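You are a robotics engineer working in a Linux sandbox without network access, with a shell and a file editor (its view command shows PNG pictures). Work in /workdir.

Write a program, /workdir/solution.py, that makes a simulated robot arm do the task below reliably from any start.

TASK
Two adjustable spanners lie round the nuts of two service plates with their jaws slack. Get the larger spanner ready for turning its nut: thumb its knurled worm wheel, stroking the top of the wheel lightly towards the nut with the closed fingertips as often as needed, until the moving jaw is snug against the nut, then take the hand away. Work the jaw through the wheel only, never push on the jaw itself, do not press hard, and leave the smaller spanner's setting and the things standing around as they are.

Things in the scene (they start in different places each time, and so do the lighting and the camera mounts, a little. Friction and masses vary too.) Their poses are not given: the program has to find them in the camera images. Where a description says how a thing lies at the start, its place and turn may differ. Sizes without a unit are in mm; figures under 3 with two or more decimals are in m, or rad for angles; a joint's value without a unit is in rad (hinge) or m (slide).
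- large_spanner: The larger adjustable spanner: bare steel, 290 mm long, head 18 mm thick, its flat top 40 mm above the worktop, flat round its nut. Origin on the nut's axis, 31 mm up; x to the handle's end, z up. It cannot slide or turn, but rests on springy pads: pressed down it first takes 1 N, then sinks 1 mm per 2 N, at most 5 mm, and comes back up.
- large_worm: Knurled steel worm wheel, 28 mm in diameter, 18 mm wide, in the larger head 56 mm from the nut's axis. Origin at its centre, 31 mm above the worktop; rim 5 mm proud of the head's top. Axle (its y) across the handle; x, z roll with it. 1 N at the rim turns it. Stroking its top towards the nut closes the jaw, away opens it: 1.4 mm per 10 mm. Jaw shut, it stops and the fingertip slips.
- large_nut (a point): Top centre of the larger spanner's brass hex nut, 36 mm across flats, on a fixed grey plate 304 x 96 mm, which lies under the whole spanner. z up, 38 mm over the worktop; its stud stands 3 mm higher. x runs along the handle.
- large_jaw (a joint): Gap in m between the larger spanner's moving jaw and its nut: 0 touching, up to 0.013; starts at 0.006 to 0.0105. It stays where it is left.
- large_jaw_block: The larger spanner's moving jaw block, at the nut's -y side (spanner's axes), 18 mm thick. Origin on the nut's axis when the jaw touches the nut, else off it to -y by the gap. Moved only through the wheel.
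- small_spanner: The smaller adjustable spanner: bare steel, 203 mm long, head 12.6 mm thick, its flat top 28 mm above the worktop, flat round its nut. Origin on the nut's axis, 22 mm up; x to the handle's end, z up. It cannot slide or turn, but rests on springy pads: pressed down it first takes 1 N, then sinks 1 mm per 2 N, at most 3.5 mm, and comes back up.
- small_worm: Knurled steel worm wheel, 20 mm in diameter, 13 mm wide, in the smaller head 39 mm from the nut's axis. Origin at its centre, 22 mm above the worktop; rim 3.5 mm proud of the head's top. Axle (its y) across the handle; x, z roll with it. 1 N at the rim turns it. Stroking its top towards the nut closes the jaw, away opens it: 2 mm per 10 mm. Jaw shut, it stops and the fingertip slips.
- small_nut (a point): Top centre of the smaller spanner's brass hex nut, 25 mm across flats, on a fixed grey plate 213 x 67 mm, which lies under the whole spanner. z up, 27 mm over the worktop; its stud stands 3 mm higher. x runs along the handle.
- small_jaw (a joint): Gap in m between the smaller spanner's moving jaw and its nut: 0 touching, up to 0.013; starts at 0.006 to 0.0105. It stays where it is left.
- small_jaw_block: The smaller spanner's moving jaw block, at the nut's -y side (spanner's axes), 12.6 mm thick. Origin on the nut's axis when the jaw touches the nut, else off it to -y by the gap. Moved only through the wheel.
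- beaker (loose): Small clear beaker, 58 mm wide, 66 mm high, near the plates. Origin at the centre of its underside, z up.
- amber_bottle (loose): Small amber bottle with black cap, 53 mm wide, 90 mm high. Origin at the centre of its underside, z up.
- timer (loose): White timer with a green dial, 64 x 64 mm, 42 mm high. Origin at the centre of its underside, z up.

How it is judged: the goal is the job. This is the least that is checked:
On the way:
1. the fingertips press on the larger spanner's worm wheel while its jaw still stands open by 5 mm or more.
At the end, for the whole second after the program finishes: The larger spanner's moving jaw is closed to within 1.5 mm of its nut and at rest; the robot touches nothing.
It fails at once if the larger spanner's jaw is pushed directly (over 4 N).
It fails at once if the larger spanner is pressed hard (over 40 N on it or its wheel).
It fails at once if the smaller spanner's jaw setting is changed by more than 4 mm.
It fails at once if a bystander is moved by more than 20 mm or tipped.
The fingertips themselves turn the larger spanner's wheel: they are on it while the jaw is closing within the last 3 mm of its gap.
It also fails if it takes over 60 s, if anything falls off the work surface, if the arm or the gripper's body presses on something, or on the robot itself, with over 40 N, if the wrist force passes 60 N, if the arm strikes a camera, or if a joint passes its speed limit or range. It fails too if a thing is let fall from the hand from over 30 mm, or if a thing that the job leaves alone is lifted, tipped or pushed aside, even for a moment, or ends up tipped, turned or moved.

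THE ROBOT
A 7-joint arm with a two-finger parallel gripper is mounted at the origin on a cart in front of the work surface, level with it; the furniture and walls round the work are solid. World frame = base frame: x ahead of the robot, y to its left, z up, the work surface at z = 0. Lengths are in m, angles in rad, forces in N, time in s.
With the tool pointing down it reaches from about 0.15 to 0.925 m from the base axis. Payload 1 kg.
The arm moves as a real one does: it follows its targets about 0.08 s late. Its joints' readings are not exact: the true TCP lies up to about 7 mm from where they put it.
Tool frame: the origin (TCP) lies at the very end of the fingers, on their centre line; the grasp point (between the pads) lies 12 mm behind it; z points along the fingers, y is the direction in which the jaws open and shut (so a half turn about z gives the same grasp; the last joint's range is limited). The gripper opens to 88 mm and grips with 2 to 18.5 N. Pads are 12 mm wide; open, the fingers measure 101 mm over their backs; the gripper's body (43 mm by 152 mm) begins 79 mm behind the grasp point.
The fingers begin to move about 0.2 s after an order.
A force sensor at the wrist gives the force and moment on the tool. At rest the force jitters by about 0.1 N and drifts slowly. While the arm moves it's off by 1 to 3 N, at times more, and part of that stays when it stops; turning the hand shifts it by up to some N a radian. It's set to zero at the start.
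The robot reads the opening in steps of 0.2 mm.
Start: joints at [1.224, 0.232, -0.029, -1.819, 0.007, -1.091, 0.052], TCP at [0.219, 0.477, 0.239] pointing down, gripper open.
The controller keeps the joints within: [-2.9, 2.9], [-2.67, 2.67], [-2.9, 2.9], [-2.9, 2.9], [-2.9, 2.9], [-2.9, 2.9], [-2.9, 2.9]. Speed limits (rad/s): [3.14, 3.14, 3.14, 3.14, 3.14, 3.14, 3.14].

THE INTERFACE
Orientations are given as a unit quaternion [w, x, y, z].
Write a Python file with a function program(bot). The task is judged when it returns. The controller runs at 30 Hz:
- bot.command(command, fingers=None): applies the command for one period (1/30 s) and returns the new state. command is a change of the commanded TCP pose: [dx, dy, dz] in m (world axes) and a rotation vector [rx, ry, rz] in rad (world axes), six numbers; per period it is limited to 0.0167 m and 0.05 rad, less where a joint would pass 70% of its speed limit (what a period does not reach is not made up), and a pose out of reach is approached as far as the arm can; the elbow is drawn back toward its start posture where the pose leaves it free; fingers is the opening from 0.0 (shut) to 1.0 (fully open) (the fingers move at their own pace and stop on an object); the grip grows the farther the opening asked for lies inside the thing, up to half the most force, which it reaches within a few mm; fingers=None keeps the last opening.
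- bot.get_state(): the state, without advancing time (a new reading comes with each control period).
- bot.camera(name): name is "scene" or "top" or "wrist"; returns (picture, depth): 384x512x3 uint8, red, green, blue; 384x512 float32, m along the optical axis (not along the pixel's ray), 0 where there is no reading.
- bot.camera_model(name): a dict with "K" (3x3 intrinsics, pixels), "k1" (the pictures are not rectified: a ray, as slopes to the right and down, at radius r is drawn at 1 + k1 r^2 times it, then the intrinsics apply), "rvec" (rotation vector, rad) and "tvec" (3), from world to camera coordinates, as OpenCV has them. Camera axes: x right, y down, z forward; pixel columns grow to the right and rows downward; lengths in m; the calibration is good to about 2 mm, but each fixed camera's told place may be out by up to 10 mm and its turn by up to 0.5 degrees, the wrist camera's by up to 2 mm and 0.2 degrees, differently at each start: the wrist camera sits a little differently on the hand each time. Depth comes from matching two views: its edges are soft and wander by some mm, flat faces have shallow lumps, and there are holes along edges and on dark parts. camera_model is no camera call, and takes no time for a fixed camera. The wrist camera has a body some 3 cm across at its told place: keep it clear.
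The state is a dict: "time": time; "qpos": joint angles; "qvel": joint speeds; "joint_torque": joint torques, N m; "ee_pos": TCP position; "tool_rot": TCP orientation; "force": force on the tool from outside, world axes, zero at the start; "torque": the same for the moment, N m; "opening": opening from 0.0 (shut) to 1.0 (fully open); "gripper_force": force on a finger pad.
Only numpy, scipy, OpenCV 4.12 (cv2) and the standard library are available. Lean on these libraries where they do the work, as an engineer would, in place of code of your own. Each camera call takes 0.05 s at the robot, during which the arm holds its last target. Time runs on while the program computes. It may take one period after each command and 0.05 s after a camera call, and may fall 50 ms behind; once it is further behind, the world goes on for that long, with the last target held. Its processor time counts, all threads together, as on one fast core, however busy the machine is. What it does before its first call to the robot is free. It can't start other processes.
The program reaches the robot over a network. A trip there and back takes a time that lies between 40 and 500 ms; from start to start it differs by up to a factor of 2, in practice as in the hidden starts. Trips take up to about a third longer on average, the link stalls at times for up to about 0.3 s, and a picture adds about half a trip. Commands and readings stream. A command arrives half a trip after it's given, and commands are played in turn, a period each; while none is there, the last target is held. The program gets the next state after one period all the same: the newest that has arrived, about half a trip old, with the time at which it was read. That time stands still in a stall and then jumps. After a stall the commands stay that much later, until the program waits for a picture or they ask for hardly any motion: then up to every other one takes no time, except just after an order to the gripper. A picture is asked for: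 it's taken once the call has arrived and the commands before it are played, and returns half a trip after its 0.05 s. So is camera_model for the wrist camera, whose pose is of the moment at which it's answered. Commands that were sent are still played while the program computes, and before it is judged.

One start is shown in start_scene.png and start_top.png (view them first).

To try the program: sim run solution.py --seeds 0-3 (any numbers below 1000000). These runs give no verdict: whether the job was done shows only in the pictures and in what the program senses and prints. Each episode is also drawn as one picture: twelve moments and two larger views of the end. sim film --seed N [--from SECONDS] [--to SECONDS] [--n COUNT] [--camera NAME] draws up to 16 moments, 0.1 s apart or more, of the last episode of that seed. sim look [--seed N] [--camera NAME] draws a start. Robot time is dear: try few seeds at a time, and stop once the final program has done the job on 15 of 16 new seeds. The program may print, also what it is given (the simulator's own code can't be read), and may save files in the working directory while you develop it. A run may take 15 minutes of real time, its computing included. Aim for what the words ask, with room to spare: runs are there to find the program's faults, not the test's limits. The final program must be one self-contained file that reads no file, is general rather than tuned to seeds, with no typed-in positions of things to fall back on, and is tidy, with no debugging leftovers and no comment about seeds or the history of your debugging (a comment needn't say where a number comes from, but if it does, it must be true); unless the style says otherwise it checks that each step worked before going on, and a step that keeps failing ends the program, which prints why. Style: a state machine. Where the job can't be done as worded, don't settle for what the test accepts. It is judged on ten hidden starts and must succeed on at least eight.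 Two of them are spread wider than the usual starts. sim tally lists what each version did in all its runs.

View /workdir/start_scene.png

View /workdir/start_top.png

```bash
cd /workdir; ls -la; sim --help; sim run --help; sim look --help; sim film --help; nproc; python3 -c "import matplotlib; print(matplotlib.__version__)"
```

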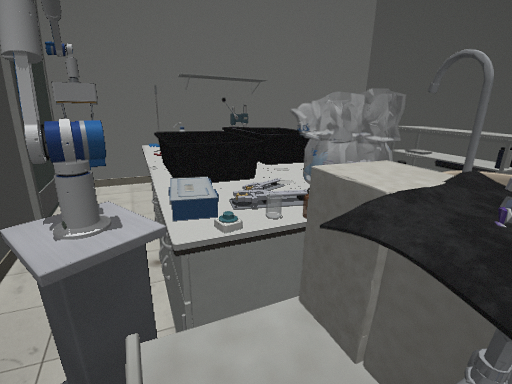

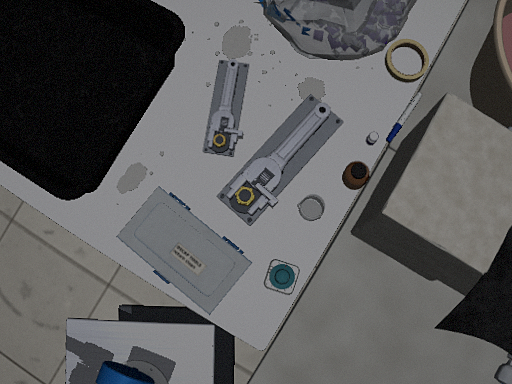

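```text
total 644
drwxr-xr-x  3 agent agent   4096 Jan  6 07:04 .
drwxr-xr-x 23 root  root    4096 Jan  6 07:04 ..
drwxr-xr-x  2 agent agent   4096 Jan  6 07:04 pics
-rw-r--r--  1 agent agent 291364 Jan  1  1970 start_scene.png
-rw-r--r--  1 agent agent 350969 Jan  1  1970 start_top.png
usage: sim [-h] {run,look,film,tally} ...

positional arguments:
  {run,look,film,tally}

options:
  -h, --help            show this help message and exit
usage: sim run [-h] [--seeds SEEDS] [--film] program

positional arguments:
  program

options:
  -h, --help     show this help message and exit
  --seeds SEEDS
  --film
usage: sim look [-h] [--seed SEED] [--camera CAMERA]

options:
  -h, --help       show this help message and exit
  --seed SEED
  --camera CAMERA
usage: sim film [-h] [--seed SEED] [--from START] [--to STOP] [--n N]
                [--camera CAMERA]

options:
  -h, --help       show this help message and exit
  --seed SEED
  --from START
  --to STOP
  --n N
  --camera CAMERA
4
Traceback (most recent call last):
  File "<string>", line 1, in <module>
    import matplotlib; print(matplotlib.__version__)
    ^^^^^^^^^^^^^^^^^
ModuleNotFoundError: No module named 'matplotlib'
```

```bash
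cd /workdir; for s in 1 2 3 4 5 6; do sim look --seed $s --camera top; done; sim look --seed 0 --camera wrist; ls pics
cat > probe.py <<'E'
import numpy as np, pickle
def program(bot):
    s=bot.get_state(); print(s)
    d={}
    for c in ("top","scene","wrist"):
        d[c]=(bot.camera(c),bot.camera_model(c)); print(c,d[c][1],bot.get_state()["time"])
    d['s']=s
    import time
    pickle.dump(d,open("cap_%d.pkl"%(time.time()*1000),"wb"))
E
sim run probe.py --seeds 0-2; ls . pics
```

```text
picture: /workdir/pics/look_1.png
picture: /workdir/pics/look_2.png
picture: /workdir/pics/look_3.png
picture: /workdir/pics/look_4.png
picture: /workdir/pics/look_5.png
picture: /workdir/pics/look_6.png
picture: /workdir/pics/look_7.png
look_1.png
look_2.png
look_3.png
look_4.png
look_5.png
look_6.png
look_7.png
seed 0: ran (2.03 s)
  peaks (forces smoothed over 0.04 s; joint_speed as a share of its limit): {'wrist_N': 0.01, 'joint_speed': 0.0}
  printed:
    {'time': 0.0, 'qpos': array([ 1.22349871,  0.23151155, -0.02862755, -1.81943853,  0.00758975,
           -1.0906803 ,  0.05210235]), 'qvel': array([-1.63380456e-03, -8.84678755e-04, -1.70101026e-03,  8.46983812e-05,
            5.30620353e-04,  2.37384163e-03, -7.96018369e-05]), 'joint_torque': array([-3.99424918e-02, -1.34021489e+01, -3.60504012e-01,  6.58707539e+00,
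           -2.22406828e-01,  1.30744302e-02,  3.79732320e-02]), 'ee_pos': array([0.2191597 , 0.47709417, 0.23847696]), 'tool_rot': array([-8.56429672e-05,  8.41893690e-01,  5.39643408e-01, -2.14222774e-05]), 'force': array([0., 0., 0.]), 'torque': array([-0.00381511, -0.00246775, -0.00573853]), 'gripper_force': 0.0, 'opening': 0.9993191103041307}
    top {'K': array([[646.78731784,   0.        , 264.7410475 ],
           [  0.        , 646.78731784, 187.65329557],
           [  0.        ,   0.        ,   1.        ]]), 'k1': -0.2850259913005553, 'rvec': array([ 2.12610458, -2.12625415,  0.19779097]), 'tvec': array([-0.2443021 ,  0.4640361 ,  1.28572164])} 0.15
    scene {'K': array([[262.46788668,   0.        , 252.43374848],
           [  0.        , 262.46788668, 191.38275615],
           [  0.        ,   0.        ,   1.        ]]), 'k1': -0.04698337027872413, 'rvec': array([ 1.656592  , -0.92069754,  0.65307683]), 'tvec': array([-0.47003883,  0.12669018,  0.65064742])} 0.3667
    wrist {'K': array([[299.6937174 ,   0.        , 249.67935324],
           [  0.        , 299.6937174 , 191.49293958],
           [  0.        ,   0.        ,   1.        ]]), 'k1': -0.006120528268144664, 'rvec': array([-2.78594759,  0.60922195,  0.09140305]), 'tvec': array([0.01172482, 0.463073  , 0.54440976])} 0.6833
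seed 1: ran (1.98 s)
  peaks (forces smoothed over 0.04 s; joint_speed as a share of its limit): {'wrist_N': 0.01, 'joint_speed': 0.0}
  printed:
    {'time': 0.0, 'qpos': array([ 1.22350013,  0.23151286, -0.02862953, -1.81943994,  0.00759015,
           -1.09067654,  0.05209954]), 'qvel': array([-0.00138949, -0.00026422,  0.00148649,  0.00153003,  0.00074034,
            0.00110568,  0.00039905]), 'joint_torque': array([ -0.03440429, -13.36093944,  -0.34069309,   6.63613072,
            -0.18569791,   0.02890177,   0.037328  ]), 'ee_pos': array([0.21915995, 0.47709433, 0.23847574]), 'tool_rot': array([-8.58923346e-05,  8.41893121e-01,  5.39644294e-01, -2.09506762e-05]), 'force': array([0., 0., 0.]), 'torque': array([ 0.00566284, -0.01295631,  0.00383326]), 'gripper_force': 0.0, 'opening': 0.9993191103041307}
    top {'K': array([[646.78731784,   0.        , 264.7410475 ],
           [  0.        , 646.78731784, 187.65329557],
           [  0.        ,   0.        ,   1.        ]]), 'k1': -0.2850259913005553, 'rvec': array([ 2.11929481, -2.15963164,  0.17355132]), 'tvec': array([-0.24805695,  0.43118844,  1.28929513])} 0.1583
    scene {'K': array([[262.46788668,   0.        , 252.43374848],
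           [  0.        , 262.46788668, 191.38275615],
           [  0.        ,   0.        ,   1.        ]]), 'k1': -0.04698337027872413, 'rvec': array([ 1.67458864, -0.89948036,  0.67407398]), 'tvec': array([-0.46834072,  0.11712361,  0.62501232])} 0.325
    wrist {'K': array([[299.6937174 ,   0.        , 249.67935324],
           [  0.        , 299.6937174 , 191.49293958],
           [  0.        ,   0.        ,   1.        ]]), 'k1': -0.006120528268144664, 'rvec': array([-2.78594734,  0.60922224,  0.09140316]), 'tvec': array([0.0117249 , 0.46307241, 0.54441168])} 0.6417
seed 2: ran (1.98 s)
  peaks (forces smoothed over 0.04 s; joint_speed as a share of its limit): {'wrist_N': 0.01, 'joint_speed': 0.0}
  printed:
    {'time': 0.0, 'qpos': array([ 1.22350204,  0.23151291, -0.02862862, -1.81943866,  0.0075886 ,
           -1.0906754 ,  0.05210049]), 'qvel': array([ 0.00107838,  0.00040237,  0.00068387, -0.0011333 ,  0.00053409,
            0.00025321, -0.0001174 ]), 'joint_torque': array([-4.06859273e-02, -1.33987651e+01, -4.02283978e-01,  6.58662589e+00,
           -2.11117041e-01,  1.58712615e-02, -6.60137759e-03]), 'ee_pos': array([0.21915936, 0.47709577, 0.23847626]), 'tool_rot': array([-8.61111364e-05,  8.41892426e-01,  5.39645379e-01, -1.96514933e-05]), 'force': array([0., 0., 0.]), 'torque': array([ 0.00142617,  0.0074404 , -0.00405232]), 'gripper_force': 0.0, 'opening': 0.9993191103041307}
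    top {'K': array([[646.78731784,   0.        , 264.7410475 ],
           [  0.        , 646.78731784, 187.65329557],
           [  0.        ,   0.        ,   1.        ]]), 'k1': -0.2850259913005553, 'rvec': array([ 2.09126636, -2.15597171,  0.18562976]), 'tvec': array([-0.24147987,  0.45775356,  1.31641824])} 0.225
    scene {'K': array([[262.46788668,   0.        , 252.43374848],
           [  0.        , 262.46788668, 191.38275615],
           [  0.        ,   0.        ,   1.        ]]), 'k1': -0.04698337027872413, 'rvec': array([ 1.68438328, -0.90152434,  0.67673086]), 'tvec': array([-0.47114702,  0.10687639,  0.65428626])} 0.3917
    wrist {'K': array([[299.6937174 ,   0.        , 249.67935324],
           [  0.        , 299.6937174 , 191.49293958],
           [  0.        ,   0.        ,   1.        ]]), 'k1': -0.006120528268144664, 'rvec': array([-2.78594744,  0.60922271,  0.09140361]), 'tvec': array([0.01172213, 0.46306912, 0.54441444])} 0.6333
3 run
.:
cap_1799219120024.pkl
cap_1799219120113.pkl
cap_1799219120228.pkl
pics
probe.py
start_scene.png
start_top.png

pics:
look_1.png
look_2.png
look_3.png
look_4.png
look_5.png
look_6.png
look_7.png
```

```bash
cd /workdir; cat > m.py <<'E'
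import cv2,numpy as np,pickle,glob
ims=[cv2.imread(f'pics/look_{i}.png') for i in range(1,7)]
print(ims[0].shape)
cv2.imwrite('v.png',np.vstack([np.hstack(ims[:3]),np.hstack(ims[3:])]))
d=pickle.load(open(sorted(glob.glob('cap*'))[0],'rb'))
(im,dp),m=d['top']
R=cv2.Rodrigues(m['rvec'])[0]
u,v=np.meshgrid(np.arange(512),np.arange(384))
p=cv2.undistortPointsIter(np.stack([u,v],-1).reshape(-1,1,2).astype(float),m['K'],np.array([m['k1'],0,0,0]),None,None,(3,20,1e-8)).reshape(384,512,2)
P=(np.dstack([p*dp[...,None],dp])-m['tvec'])@R
z=cv2.applyColorMap(np.clip((P[...,2]+.02)/.12*255,0,255).astype('u1'),cv2.COLORMAP_TURBO); z[dp==0]=0
cv2.imwrite('v2.png',cv2.resize(np.hstack([im[...,::-1],z]),None,fx=2,fy=2,interpolation=cv2.INTER_NEAREST))
print(P[195,245],P[140,220],-R.T@m['tvec'])
from scipy.spatial.transform import Rotation as Ro
m=d['wrist'][1];R=cv2.Rodrigues(m['rvec'])[0];s=d['s'];Rt=Ro.from_quat(np.roll(s['tool_rot'],-1)).as_matrix()
print(Rt,Rt.T@(-R.T@m['tvec']-s['ee_pos']),Rt.T@R.T)
E
python3 m.py
```

View /workdir/v.png

View /workdir/v2.png

View /workdir/pics/look_7.png

```text
(384, 512, 3)
[ 0.41659362 -0.214686    0.00378514] [ 0.53687177 -0.1627933  -0.00082354] [ 0.21640753 -0.25082084  1.34163868]
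[[ 4.17568070e-01  9.08645635e-01 -1.27979077e-04]
 [ 9.08645642e-01 -4.17568056e-01  1.22012506e-04]
 [ 5.74261563e-05 -1.67236157e-04 -9.99999984e-01]] [ 0.07646286 -0.01152301 -0.14758457] [[ 1.09722517e-04 -9.56688464e-01 -2.91113672e-01]
 [ 9.99999921e-01  2.16123450e-04 -3.33341618e-04]
 [ 3.81820572e-04 -2.91113613e-01  9.56688413e-01]]
```

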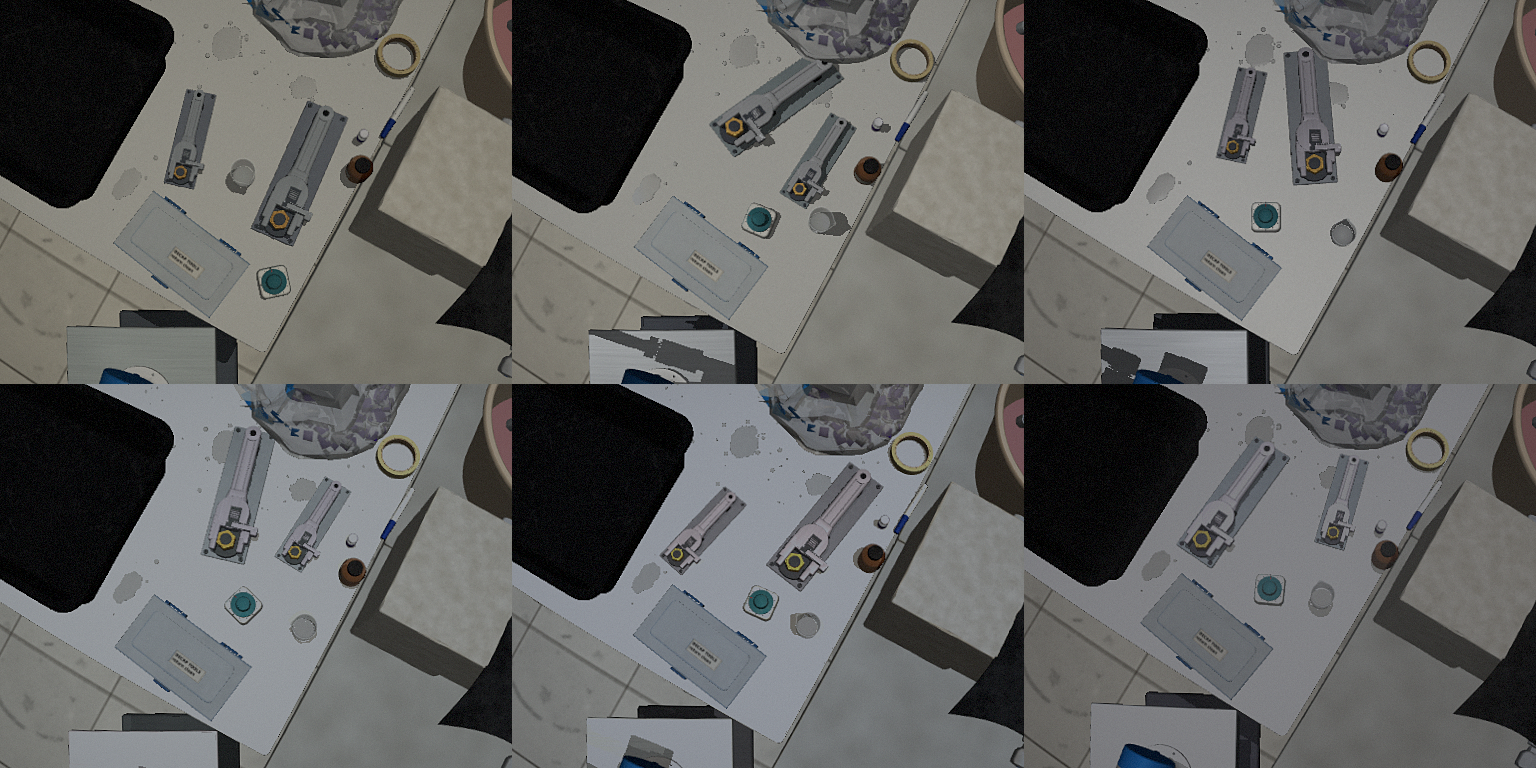

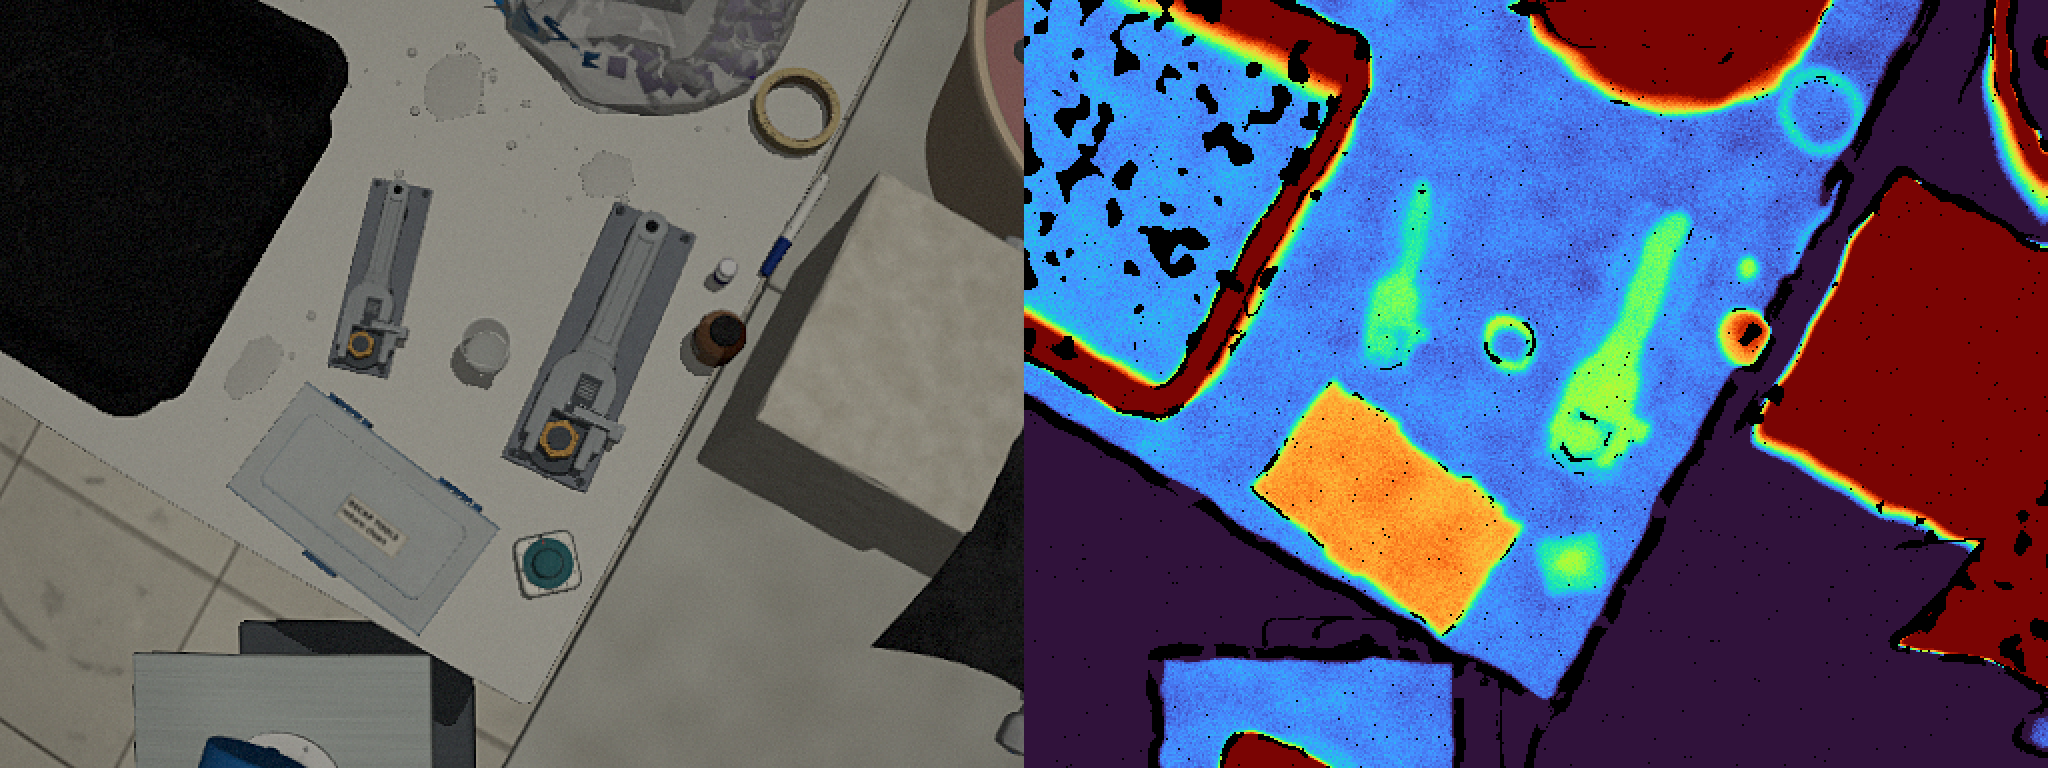

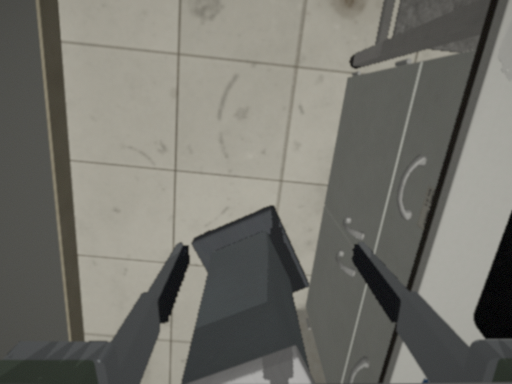

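```bash
cd /workdir; cat > m.py <<'E'
import cv2,numpy as np,pickle,glob
out=[]
for f in sorted(glob.glob('cap*')):
  d=pickle.load(open(f,'rb'))
  (im,dp),m=d['top']
  R=cv2.Rodrigues(m['rvec'])[0]
  u,v=np.meshgrid(np.arange(512),np.arange(384))
  p=cv2.undistortPointsIter(np.stack([u,v],-1).reshape(-1,1,2).astype(float),m['K'],np.array([m['k1'],0,0,0]),None,None,(3,20,1e-8)).reshape(384,512,2)
  P=(np.dstack([p*dp[...,None],dp])-m['tvec'])@R
  for n,(a,b) in dict(tub=(170,25),tub2=(100,180),box=(410,190),box2=(450,120),bag=(340,35),bag2=(300,15),lid=(180,250),tab=(200,330),tab2=(240,30)).items(): print(n,np.round(P[b,a],3),end='; ')
  print()
  hsv=cv2.cvtColor(im,cv2.COLOR_RGB2HSV)
  mk=cv2.inRange(hsv,(12,90,50),(35,255,255))
  z=cv2.applyColorMap(np.clip((P[...,2])/.35*255,0,255).astype('u1'),cv2.COLORMAP_TURBO); z[dp==0]=0
  out.append(np.hstack([im[...,::-1],z,cv2.cvtColor(mk,cv2.COLOR_GRAY2BGR)]))
cv2.imwrite('v.png',np.vstack(out))
E
python3 m.py
```

View /workdir/v.png

```text
tub [ 0.216 -0.251  1.342]; tub2 [0.446 0.084 0.05 ]; box [ 0.395 -0.526  0.17 ]; box2 [ 0.529 -0.613  0.172]; bag [ 0.711 -0.41   0.151]; bag2 [ 0.711 -0.326  0.249]; lid [ 0.299 -0.086  0.068]; tab [ 0.134 -0.112 -0.048]; tab2 [ 0.791 -0.208 -0.004]; 
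tub [ 0.206 -0.26   1.375]; tub2 [0.449 0.06  0.184]; box [ 0.411 -0.532  0.18 ]; box2 [ 0.547 -0.623  0.184]; bag [ 0.715 -0.411  0.215]; bag2 [ 0.728 -0.331  0.281]; lid [ 0.321 -0.08   0.077]; tab [ 0.206 -0.26   1.375]; tab2 [ 0.826 -0.209  0.006]; 
tub [ 0.767 -0.056  0.179]; tub2 [0.453 0.065 0.181]; box [ 0.434 -0.515  0.181]; box2 [ 0.571 -0.601  0.183]; bag [ 0.721 -0.386  0.231]; bag2 [ 0.731 -0.307  0.294]; lid [ 0.333 -0.075  0.067]; tab [ 0.222 -0.242  1.349]; tab2 [ 0.836 -0.188 -0.002];
```

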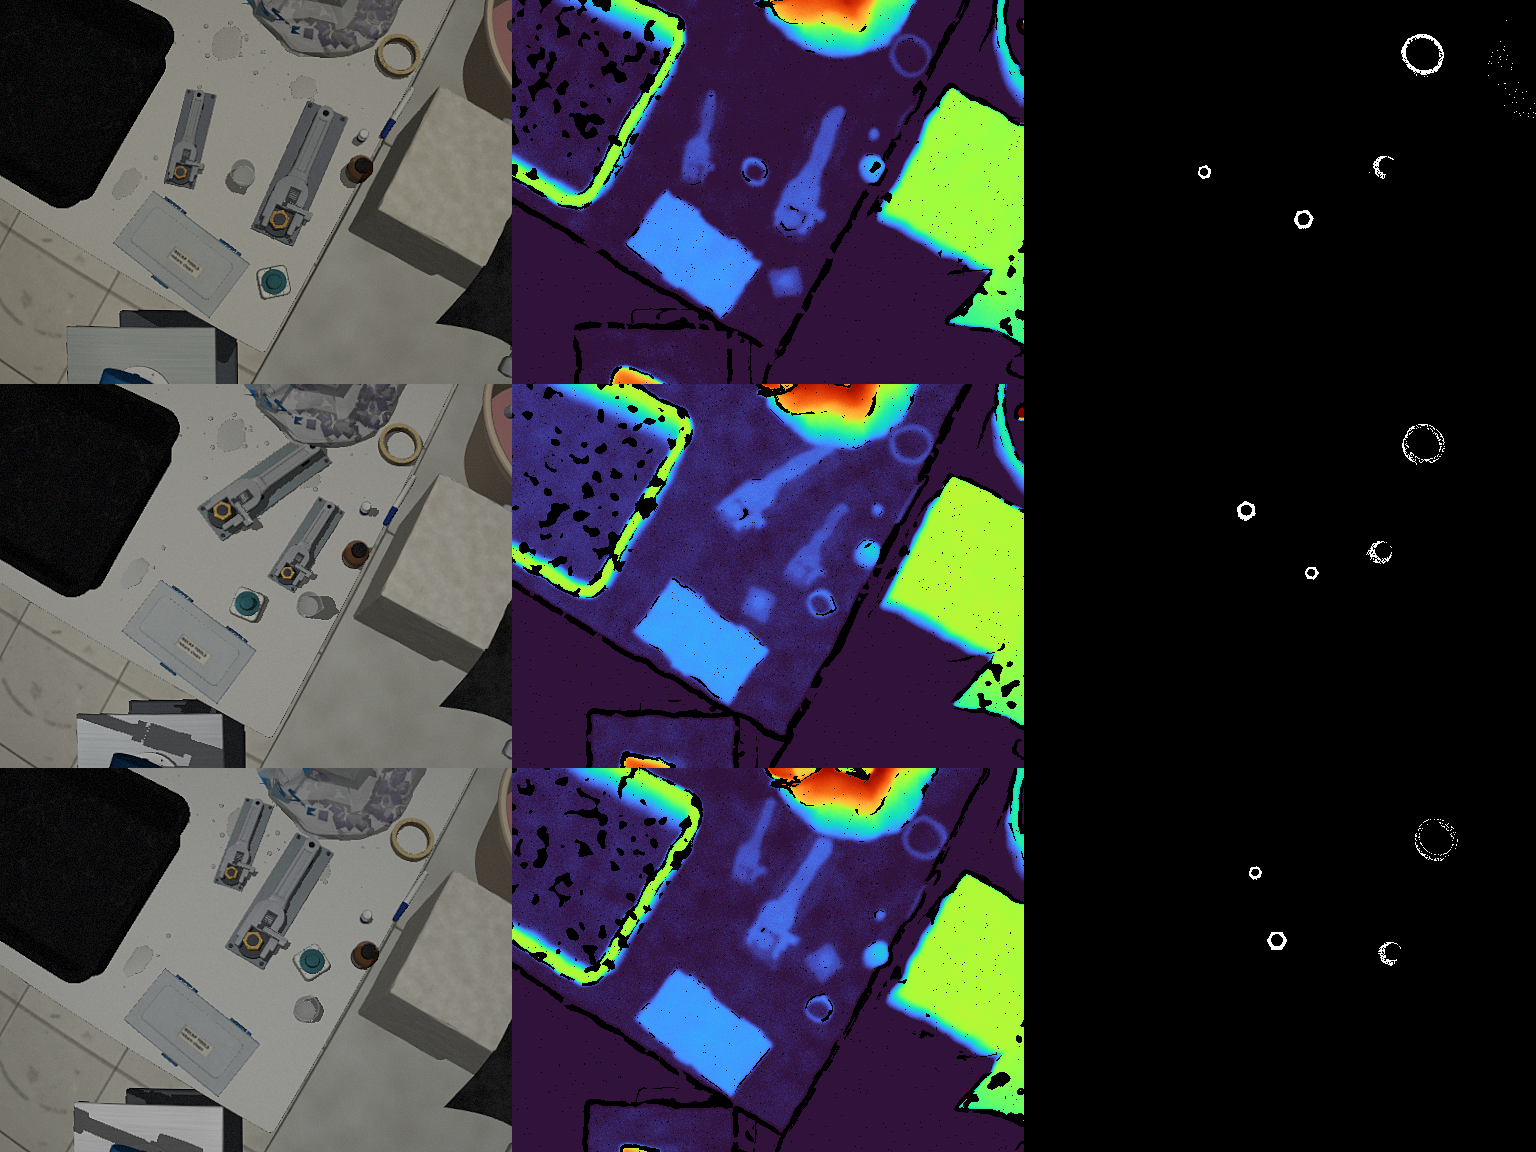

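```bash
cd /workdir; mkdir -p caps; mv cap_* caps/; cat > base.py <<'E'
import cv2
import numpy as np
from scipy.spatial.transform import Rotation
DT=1/30
class View:
    def __init__(self, picture, depth, model):
        self.picture, self.depth = picture, depth
        self.K = model["K"]; self.dist = np.array([model["k1"], 0, 0, 0.0])
        self.R = cv2.Rodrigues(np.asarray(model["rvec"], float))[0]
        self.t = np.asarray(model["tvec"], float)
        self.centre = -self.R.T @ self.t
    def rays(self, pixels):
        s = cv2.undistortPointsIter(np.asarray(pixels, float).reshape(-1, 1, 2), self.K, self.dist, None, None, (cv2.TERM_CRITERIA_COUNT, 10, 0)).reshape(-1, 2)
        return np.column_stack([s, np.ones(len(s))]) @ self.R
    def cloud(self):
        v, u = np.nonzero(self.depth > 0)
        return self.centre + self.rays(np.column_stack([u, v])) * self.depth[v, u, None], (v,u)
    def project(self, p):
        c = p @ self.R.T + self.t
        s = c[..., :2] / c[..., 2:]
        s = s * (1 + self.dist[0] * (s ** 2).sum(-1, keepdims=True))
        return s * np.diag(self.K)[:2] + self.K[:2, 2]
    def ortho(self,xy,yaw,z,xr=(-.05,.12),yr=(-.07,.07),res=.00025):
        X,Y=np.meshgrid(np.arange(*xr,res),np.arange(*yr,res)[::-1])
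        c,s=np.cos(yaw),np.sin(yaw)
        px=self.project(np.dstack([xy[0]+c*X-s*Y,xy[1]+s*X+c*Y,X*0+z])).astype('f4')
        return cv2.remap(self.picture,px,None,cv2.INTER_CUBIC)
def coarse(view):
    from scipy.spatial import cKDTree
    P,(v,u)=view.cloud()
    hsv=cv2.cvtColor(view.picture,cv2.COLOR_RGB2HSV)
    mk=cv2.inRange(hsv,(12,80,50),(35,255,255))
    mk=cv2.morphologyEx(mk,cv2.MORPH_CLOSE,np.ones((3,3),'u1'))
    Z=np.full(view.depth.shape,np.nan); Z[v,u]=P[:,2]
    best=[]
    for c in cv2.findContours(mk,cv2.RETR_EXTERNAL,cv2.CHAIN_APPROX_NONE)[0]:
        if len(c)<15: continue
        r=view.rays(c); p=view.centre+r*((.038-view.centre[2])/r[:,2:])
        (x,y),rad=cv2.minEnclosingCircle((p[:,:2]*1000).astype('f4'))
        if not 15<rad<26: continue
        d=P[:,:2]-(x/1000,y/1000); rr=np.hypot(*d.T)
        zt=np.median(P[rr<.02,2])
        k=(rr<.24)&(rr>.04); d=d[k]; z=P[k,2]-zt
        sc=[]
        for a in np.radians(np.arange(-180,180,2)):
            X=d@[np.cos(a),np.sin(a)];Y=np.abs(d@[-np.sin(a),np.cos(a)])
            on=(X>.04)&(Y<.01); off=(X>.12)&(Y>.025)&(Y<.04)
            if on.sum()<50 or off.sum()<50: continue
            sc.append((np.mean(np.abs(z[on])<.012)+np.mean(z[off]<-.018),a))
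        s,a=max(sc); best.append((s,x/1000,y/1000,a,rad,zt))
    return sorted(best)[::-1]
class Arm:
    def __init__(s,bot):
        s.bot=bot; s.st=bot.get_state(); s.p=s.st['ee_pos'].copy(); s.R=Rotation.from_quat(np.roll(s.st['tool_rot'],-1)); s.log=[]
    def step(s,p,R=None,f=None):
        R=s.R if R is None else R
        s.st=s.bot.command(np.r_[p-s.p,(R*s.R.inv()).as_rotvec()],f); s.p=np.array(p);s.R=R
        s.log.append(np.r_[s.st['time'],s.p,s.st['ee_pos'],s.st['force'],s.st['torque']])
    def move(s,p,yaw=None,v=.25,f=None,T=None):
        p0,R0=s.p,s.R
        R1=R0 if yaw is None else Rotation.from_euler('xz',[np.pi,yaw])
        w=(R1*R0.inv()).as_rotvec()
        T=T or max(np.linalg.norm(p-p0)/v,np.linalg.norm(w)/.8,.3); n=int(T/DT)+1
        for i in range(1,n+1):
            a=(1-np.cos(np.pi*i/n))/2
            s.step(p0+a*(p-p0),Rotation.from_rotvec(a*w)*R0,f)
    def wait(s,T):
        for i in range(int(T/DT)): s.step(s.p)
E
cat > m.py <<'E'
from base import *
import pickle,glob
for f in sorted(glob.glob('caps/cap*')):
  d=pickle.load(open(f,'rb'))
  print(np.round(coarse(View(*d['top'][0],d['top'][1])),3))
E
python3 m.py
cat base.py > probe.py; cat >> probe.py <<'E'
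import pickle,time
def program(bot):
    arm=Arm(bot); top=(*bot.camera('top'),bot.camera_model('top'))
    _,x,y,a,_,_=coarse(View(*top))[0]
    ex=np.array([np.cos(a),np.sin(a),0]);ey=np.array([-ex[1],ex[0],0]);o=np.array([x,y,0]);ez=np.array([0,0,1.])
    arm.move(arm.p+[0,0,.04],f=0.)
    arm.move(o+.28*ez,a)
    out=[]
    for px,py,pz,da in [(0,0,.13,0),(-.015,0,.07,0),(.02,0,.07,0),(.056,0,.065,0),(.056,0,.07,-np.pi/2)]:
        arm.move(o+px*ex+py*ey+pz*ez,a+da,v=.15); arm.wait(.5)
        out.append((*bot.camera('wrist'),bot.camera_model('wrist'),bot.get_state()))
        print(arm.p-bot.get_state()['ee_pos'],bot.get_state()['force'],bot.get_state()['qpos'].round(2))
    pickle.dump((top,(x,y,a),out,arm.log),open("caps/w_%d.pkl"%(time.time()*1000),"wb"))
E
sim run probe.py --seeds 0-1
cat > m.py <<'E'
from base import *
import pickle,glob
rows=[]
for f in sorted(glob.glob('caps/w_*')):
  top,(x,y,a),out,log=pickle.load(open(f,'rb'))
  rows.append(np.hstack([out[i][0] for i in (0,1,3,4)]))
  rows.append(np.hstack([View(*out[i][:3]).ortho((x,y),a,.04,(-.05,.1206),(-.064,.064),1/3000)[:384,:512] for i in (0,1,3,4)]))
cv2.imwrite('v.png',np.vstack(rows)[...,::-1])
E
python3 m.py
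```

View /workdir/v.png

```text
[[ 2.     0.361 -0.284 -0.419 20.274  0.034]
 [ 1.841  0.704 -0.717 -2.688 19.658  0.116]
 [ 1.199  0.745 -0.735 -2.793 20.401  0.04 ]
 [ 1.006  0.467 -0.454  0.175 24.997  0.078]]
[[ 1.402  0.587 -0.166 -0.977 21.466  0.045]]
[[ 1.9880e+00  4.9700e-01 -2.1900e-01 -5.2400e-01  2.1265e+01  4.0000e-02]
 [ 1.2430e+00  6.4500e-01 -1.7300e-01 -3.1400e-01  1.5072e+01  2.2000e-02]
 [ 1.0000e+00  4.7000e-01 -4.5500e-01  3.1070e+00  2.5285e+01  8.8000e-02]]
seed 0: ran (13.21 s, 0.14 s of it while the program computed)
  peaks (forces smoothed over 0.04 s; joint_speed as a share of its limit): {'wrist_N': 0.69, 'joint_speed': 0.35}
  printed:
    [-1.10998779e-04  4.87007558e-05 -5.57899065e-05] [ 0.1622962  -0.72494301 -0.04155968] [-0.15  0.43 -0.26 -1.85  0.14 -0.88  0.04]
    [-1.58037237e-04  8.58658322e-05 -6.67260982e-05] [ 0.33724497 -0.31038505 -0.12872175] [-0.21  0.48 -0.18 -1.94  0.12 -0.73  0.06]
    [-5.61005805e-05 -2.76995243e-06 -2.94081808e-06] [ 0.76065946 -0.47857584 -0.33293506] [-0.27  0.51 -0.13 -1.87  0.09 -0.77  0.08]
    [ 1.72265624e-05 -2.88965647e-05 -1.87719680e-05] [ 0.05648669 -0.65121105 -0.0516423 ] [-0.31  0.56 -0.08 -1.79  0.06 -0.8   0.1 ]
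    [-9.64632334e-05  8.07007867e-05 -9.55366867e-05] [-0.62033928 -1.06311914 -0.3724155 ] [-0.19  0.59 -0.26 -1.75  0.2  -0.82  1.56]
seed 1: ran (13.4 s, 0.14 s of it while the program computed)
  peaks (forces smoothed over 0.04 s; joint_speed as a share of its limit): {'wrist_N': 0.66, 'joint_speed': 0.34}
  printed:
    [-1.21589158e-04  5.09639175e-05 -7.67089081e-05] [-0.45209317  0.49423968  0.32398258] [-0.28  0.32 -0.37 -2.03  0.16 -0.82 -0.32]
    [-1.58506843e-04  7.67985918e-05 -8.38480835e-05] [-0.33699891  0.62781392  0.04261779] [-0.38  0.38 -0.26 -2.12  0.16 -0.66 -0.33]
    [-6.43041113e-05  3.71333897e-05 -2.50741773e-05] [-0.32322549  0.23426     0.2913099 ] [-0.43  0.41 -0.2  -2.06  0.12 -0.69 -0.29]
    [-6.27807884e-05  4.56321097e-05 -2.80644501e-05] [-0.55732392  0.19028262  0.16616912] [-0.46  0.46 -0.14 -1.99  0.1  -0.71 -0.25]
    [-9.33303794e-05  8.60722157e-05 -9.32320564e-05] [-0.16994816  0.45365774 -0.0789524 ] [-0.33  0.49 -0.31 -1.95  0.22 -0.73  1.22]
seed 0 drawn, picture: /workdir/pics/film_5_0.png
seed 1 drawn, picture: /workdir/pics/film_5_1.png
2 run
```

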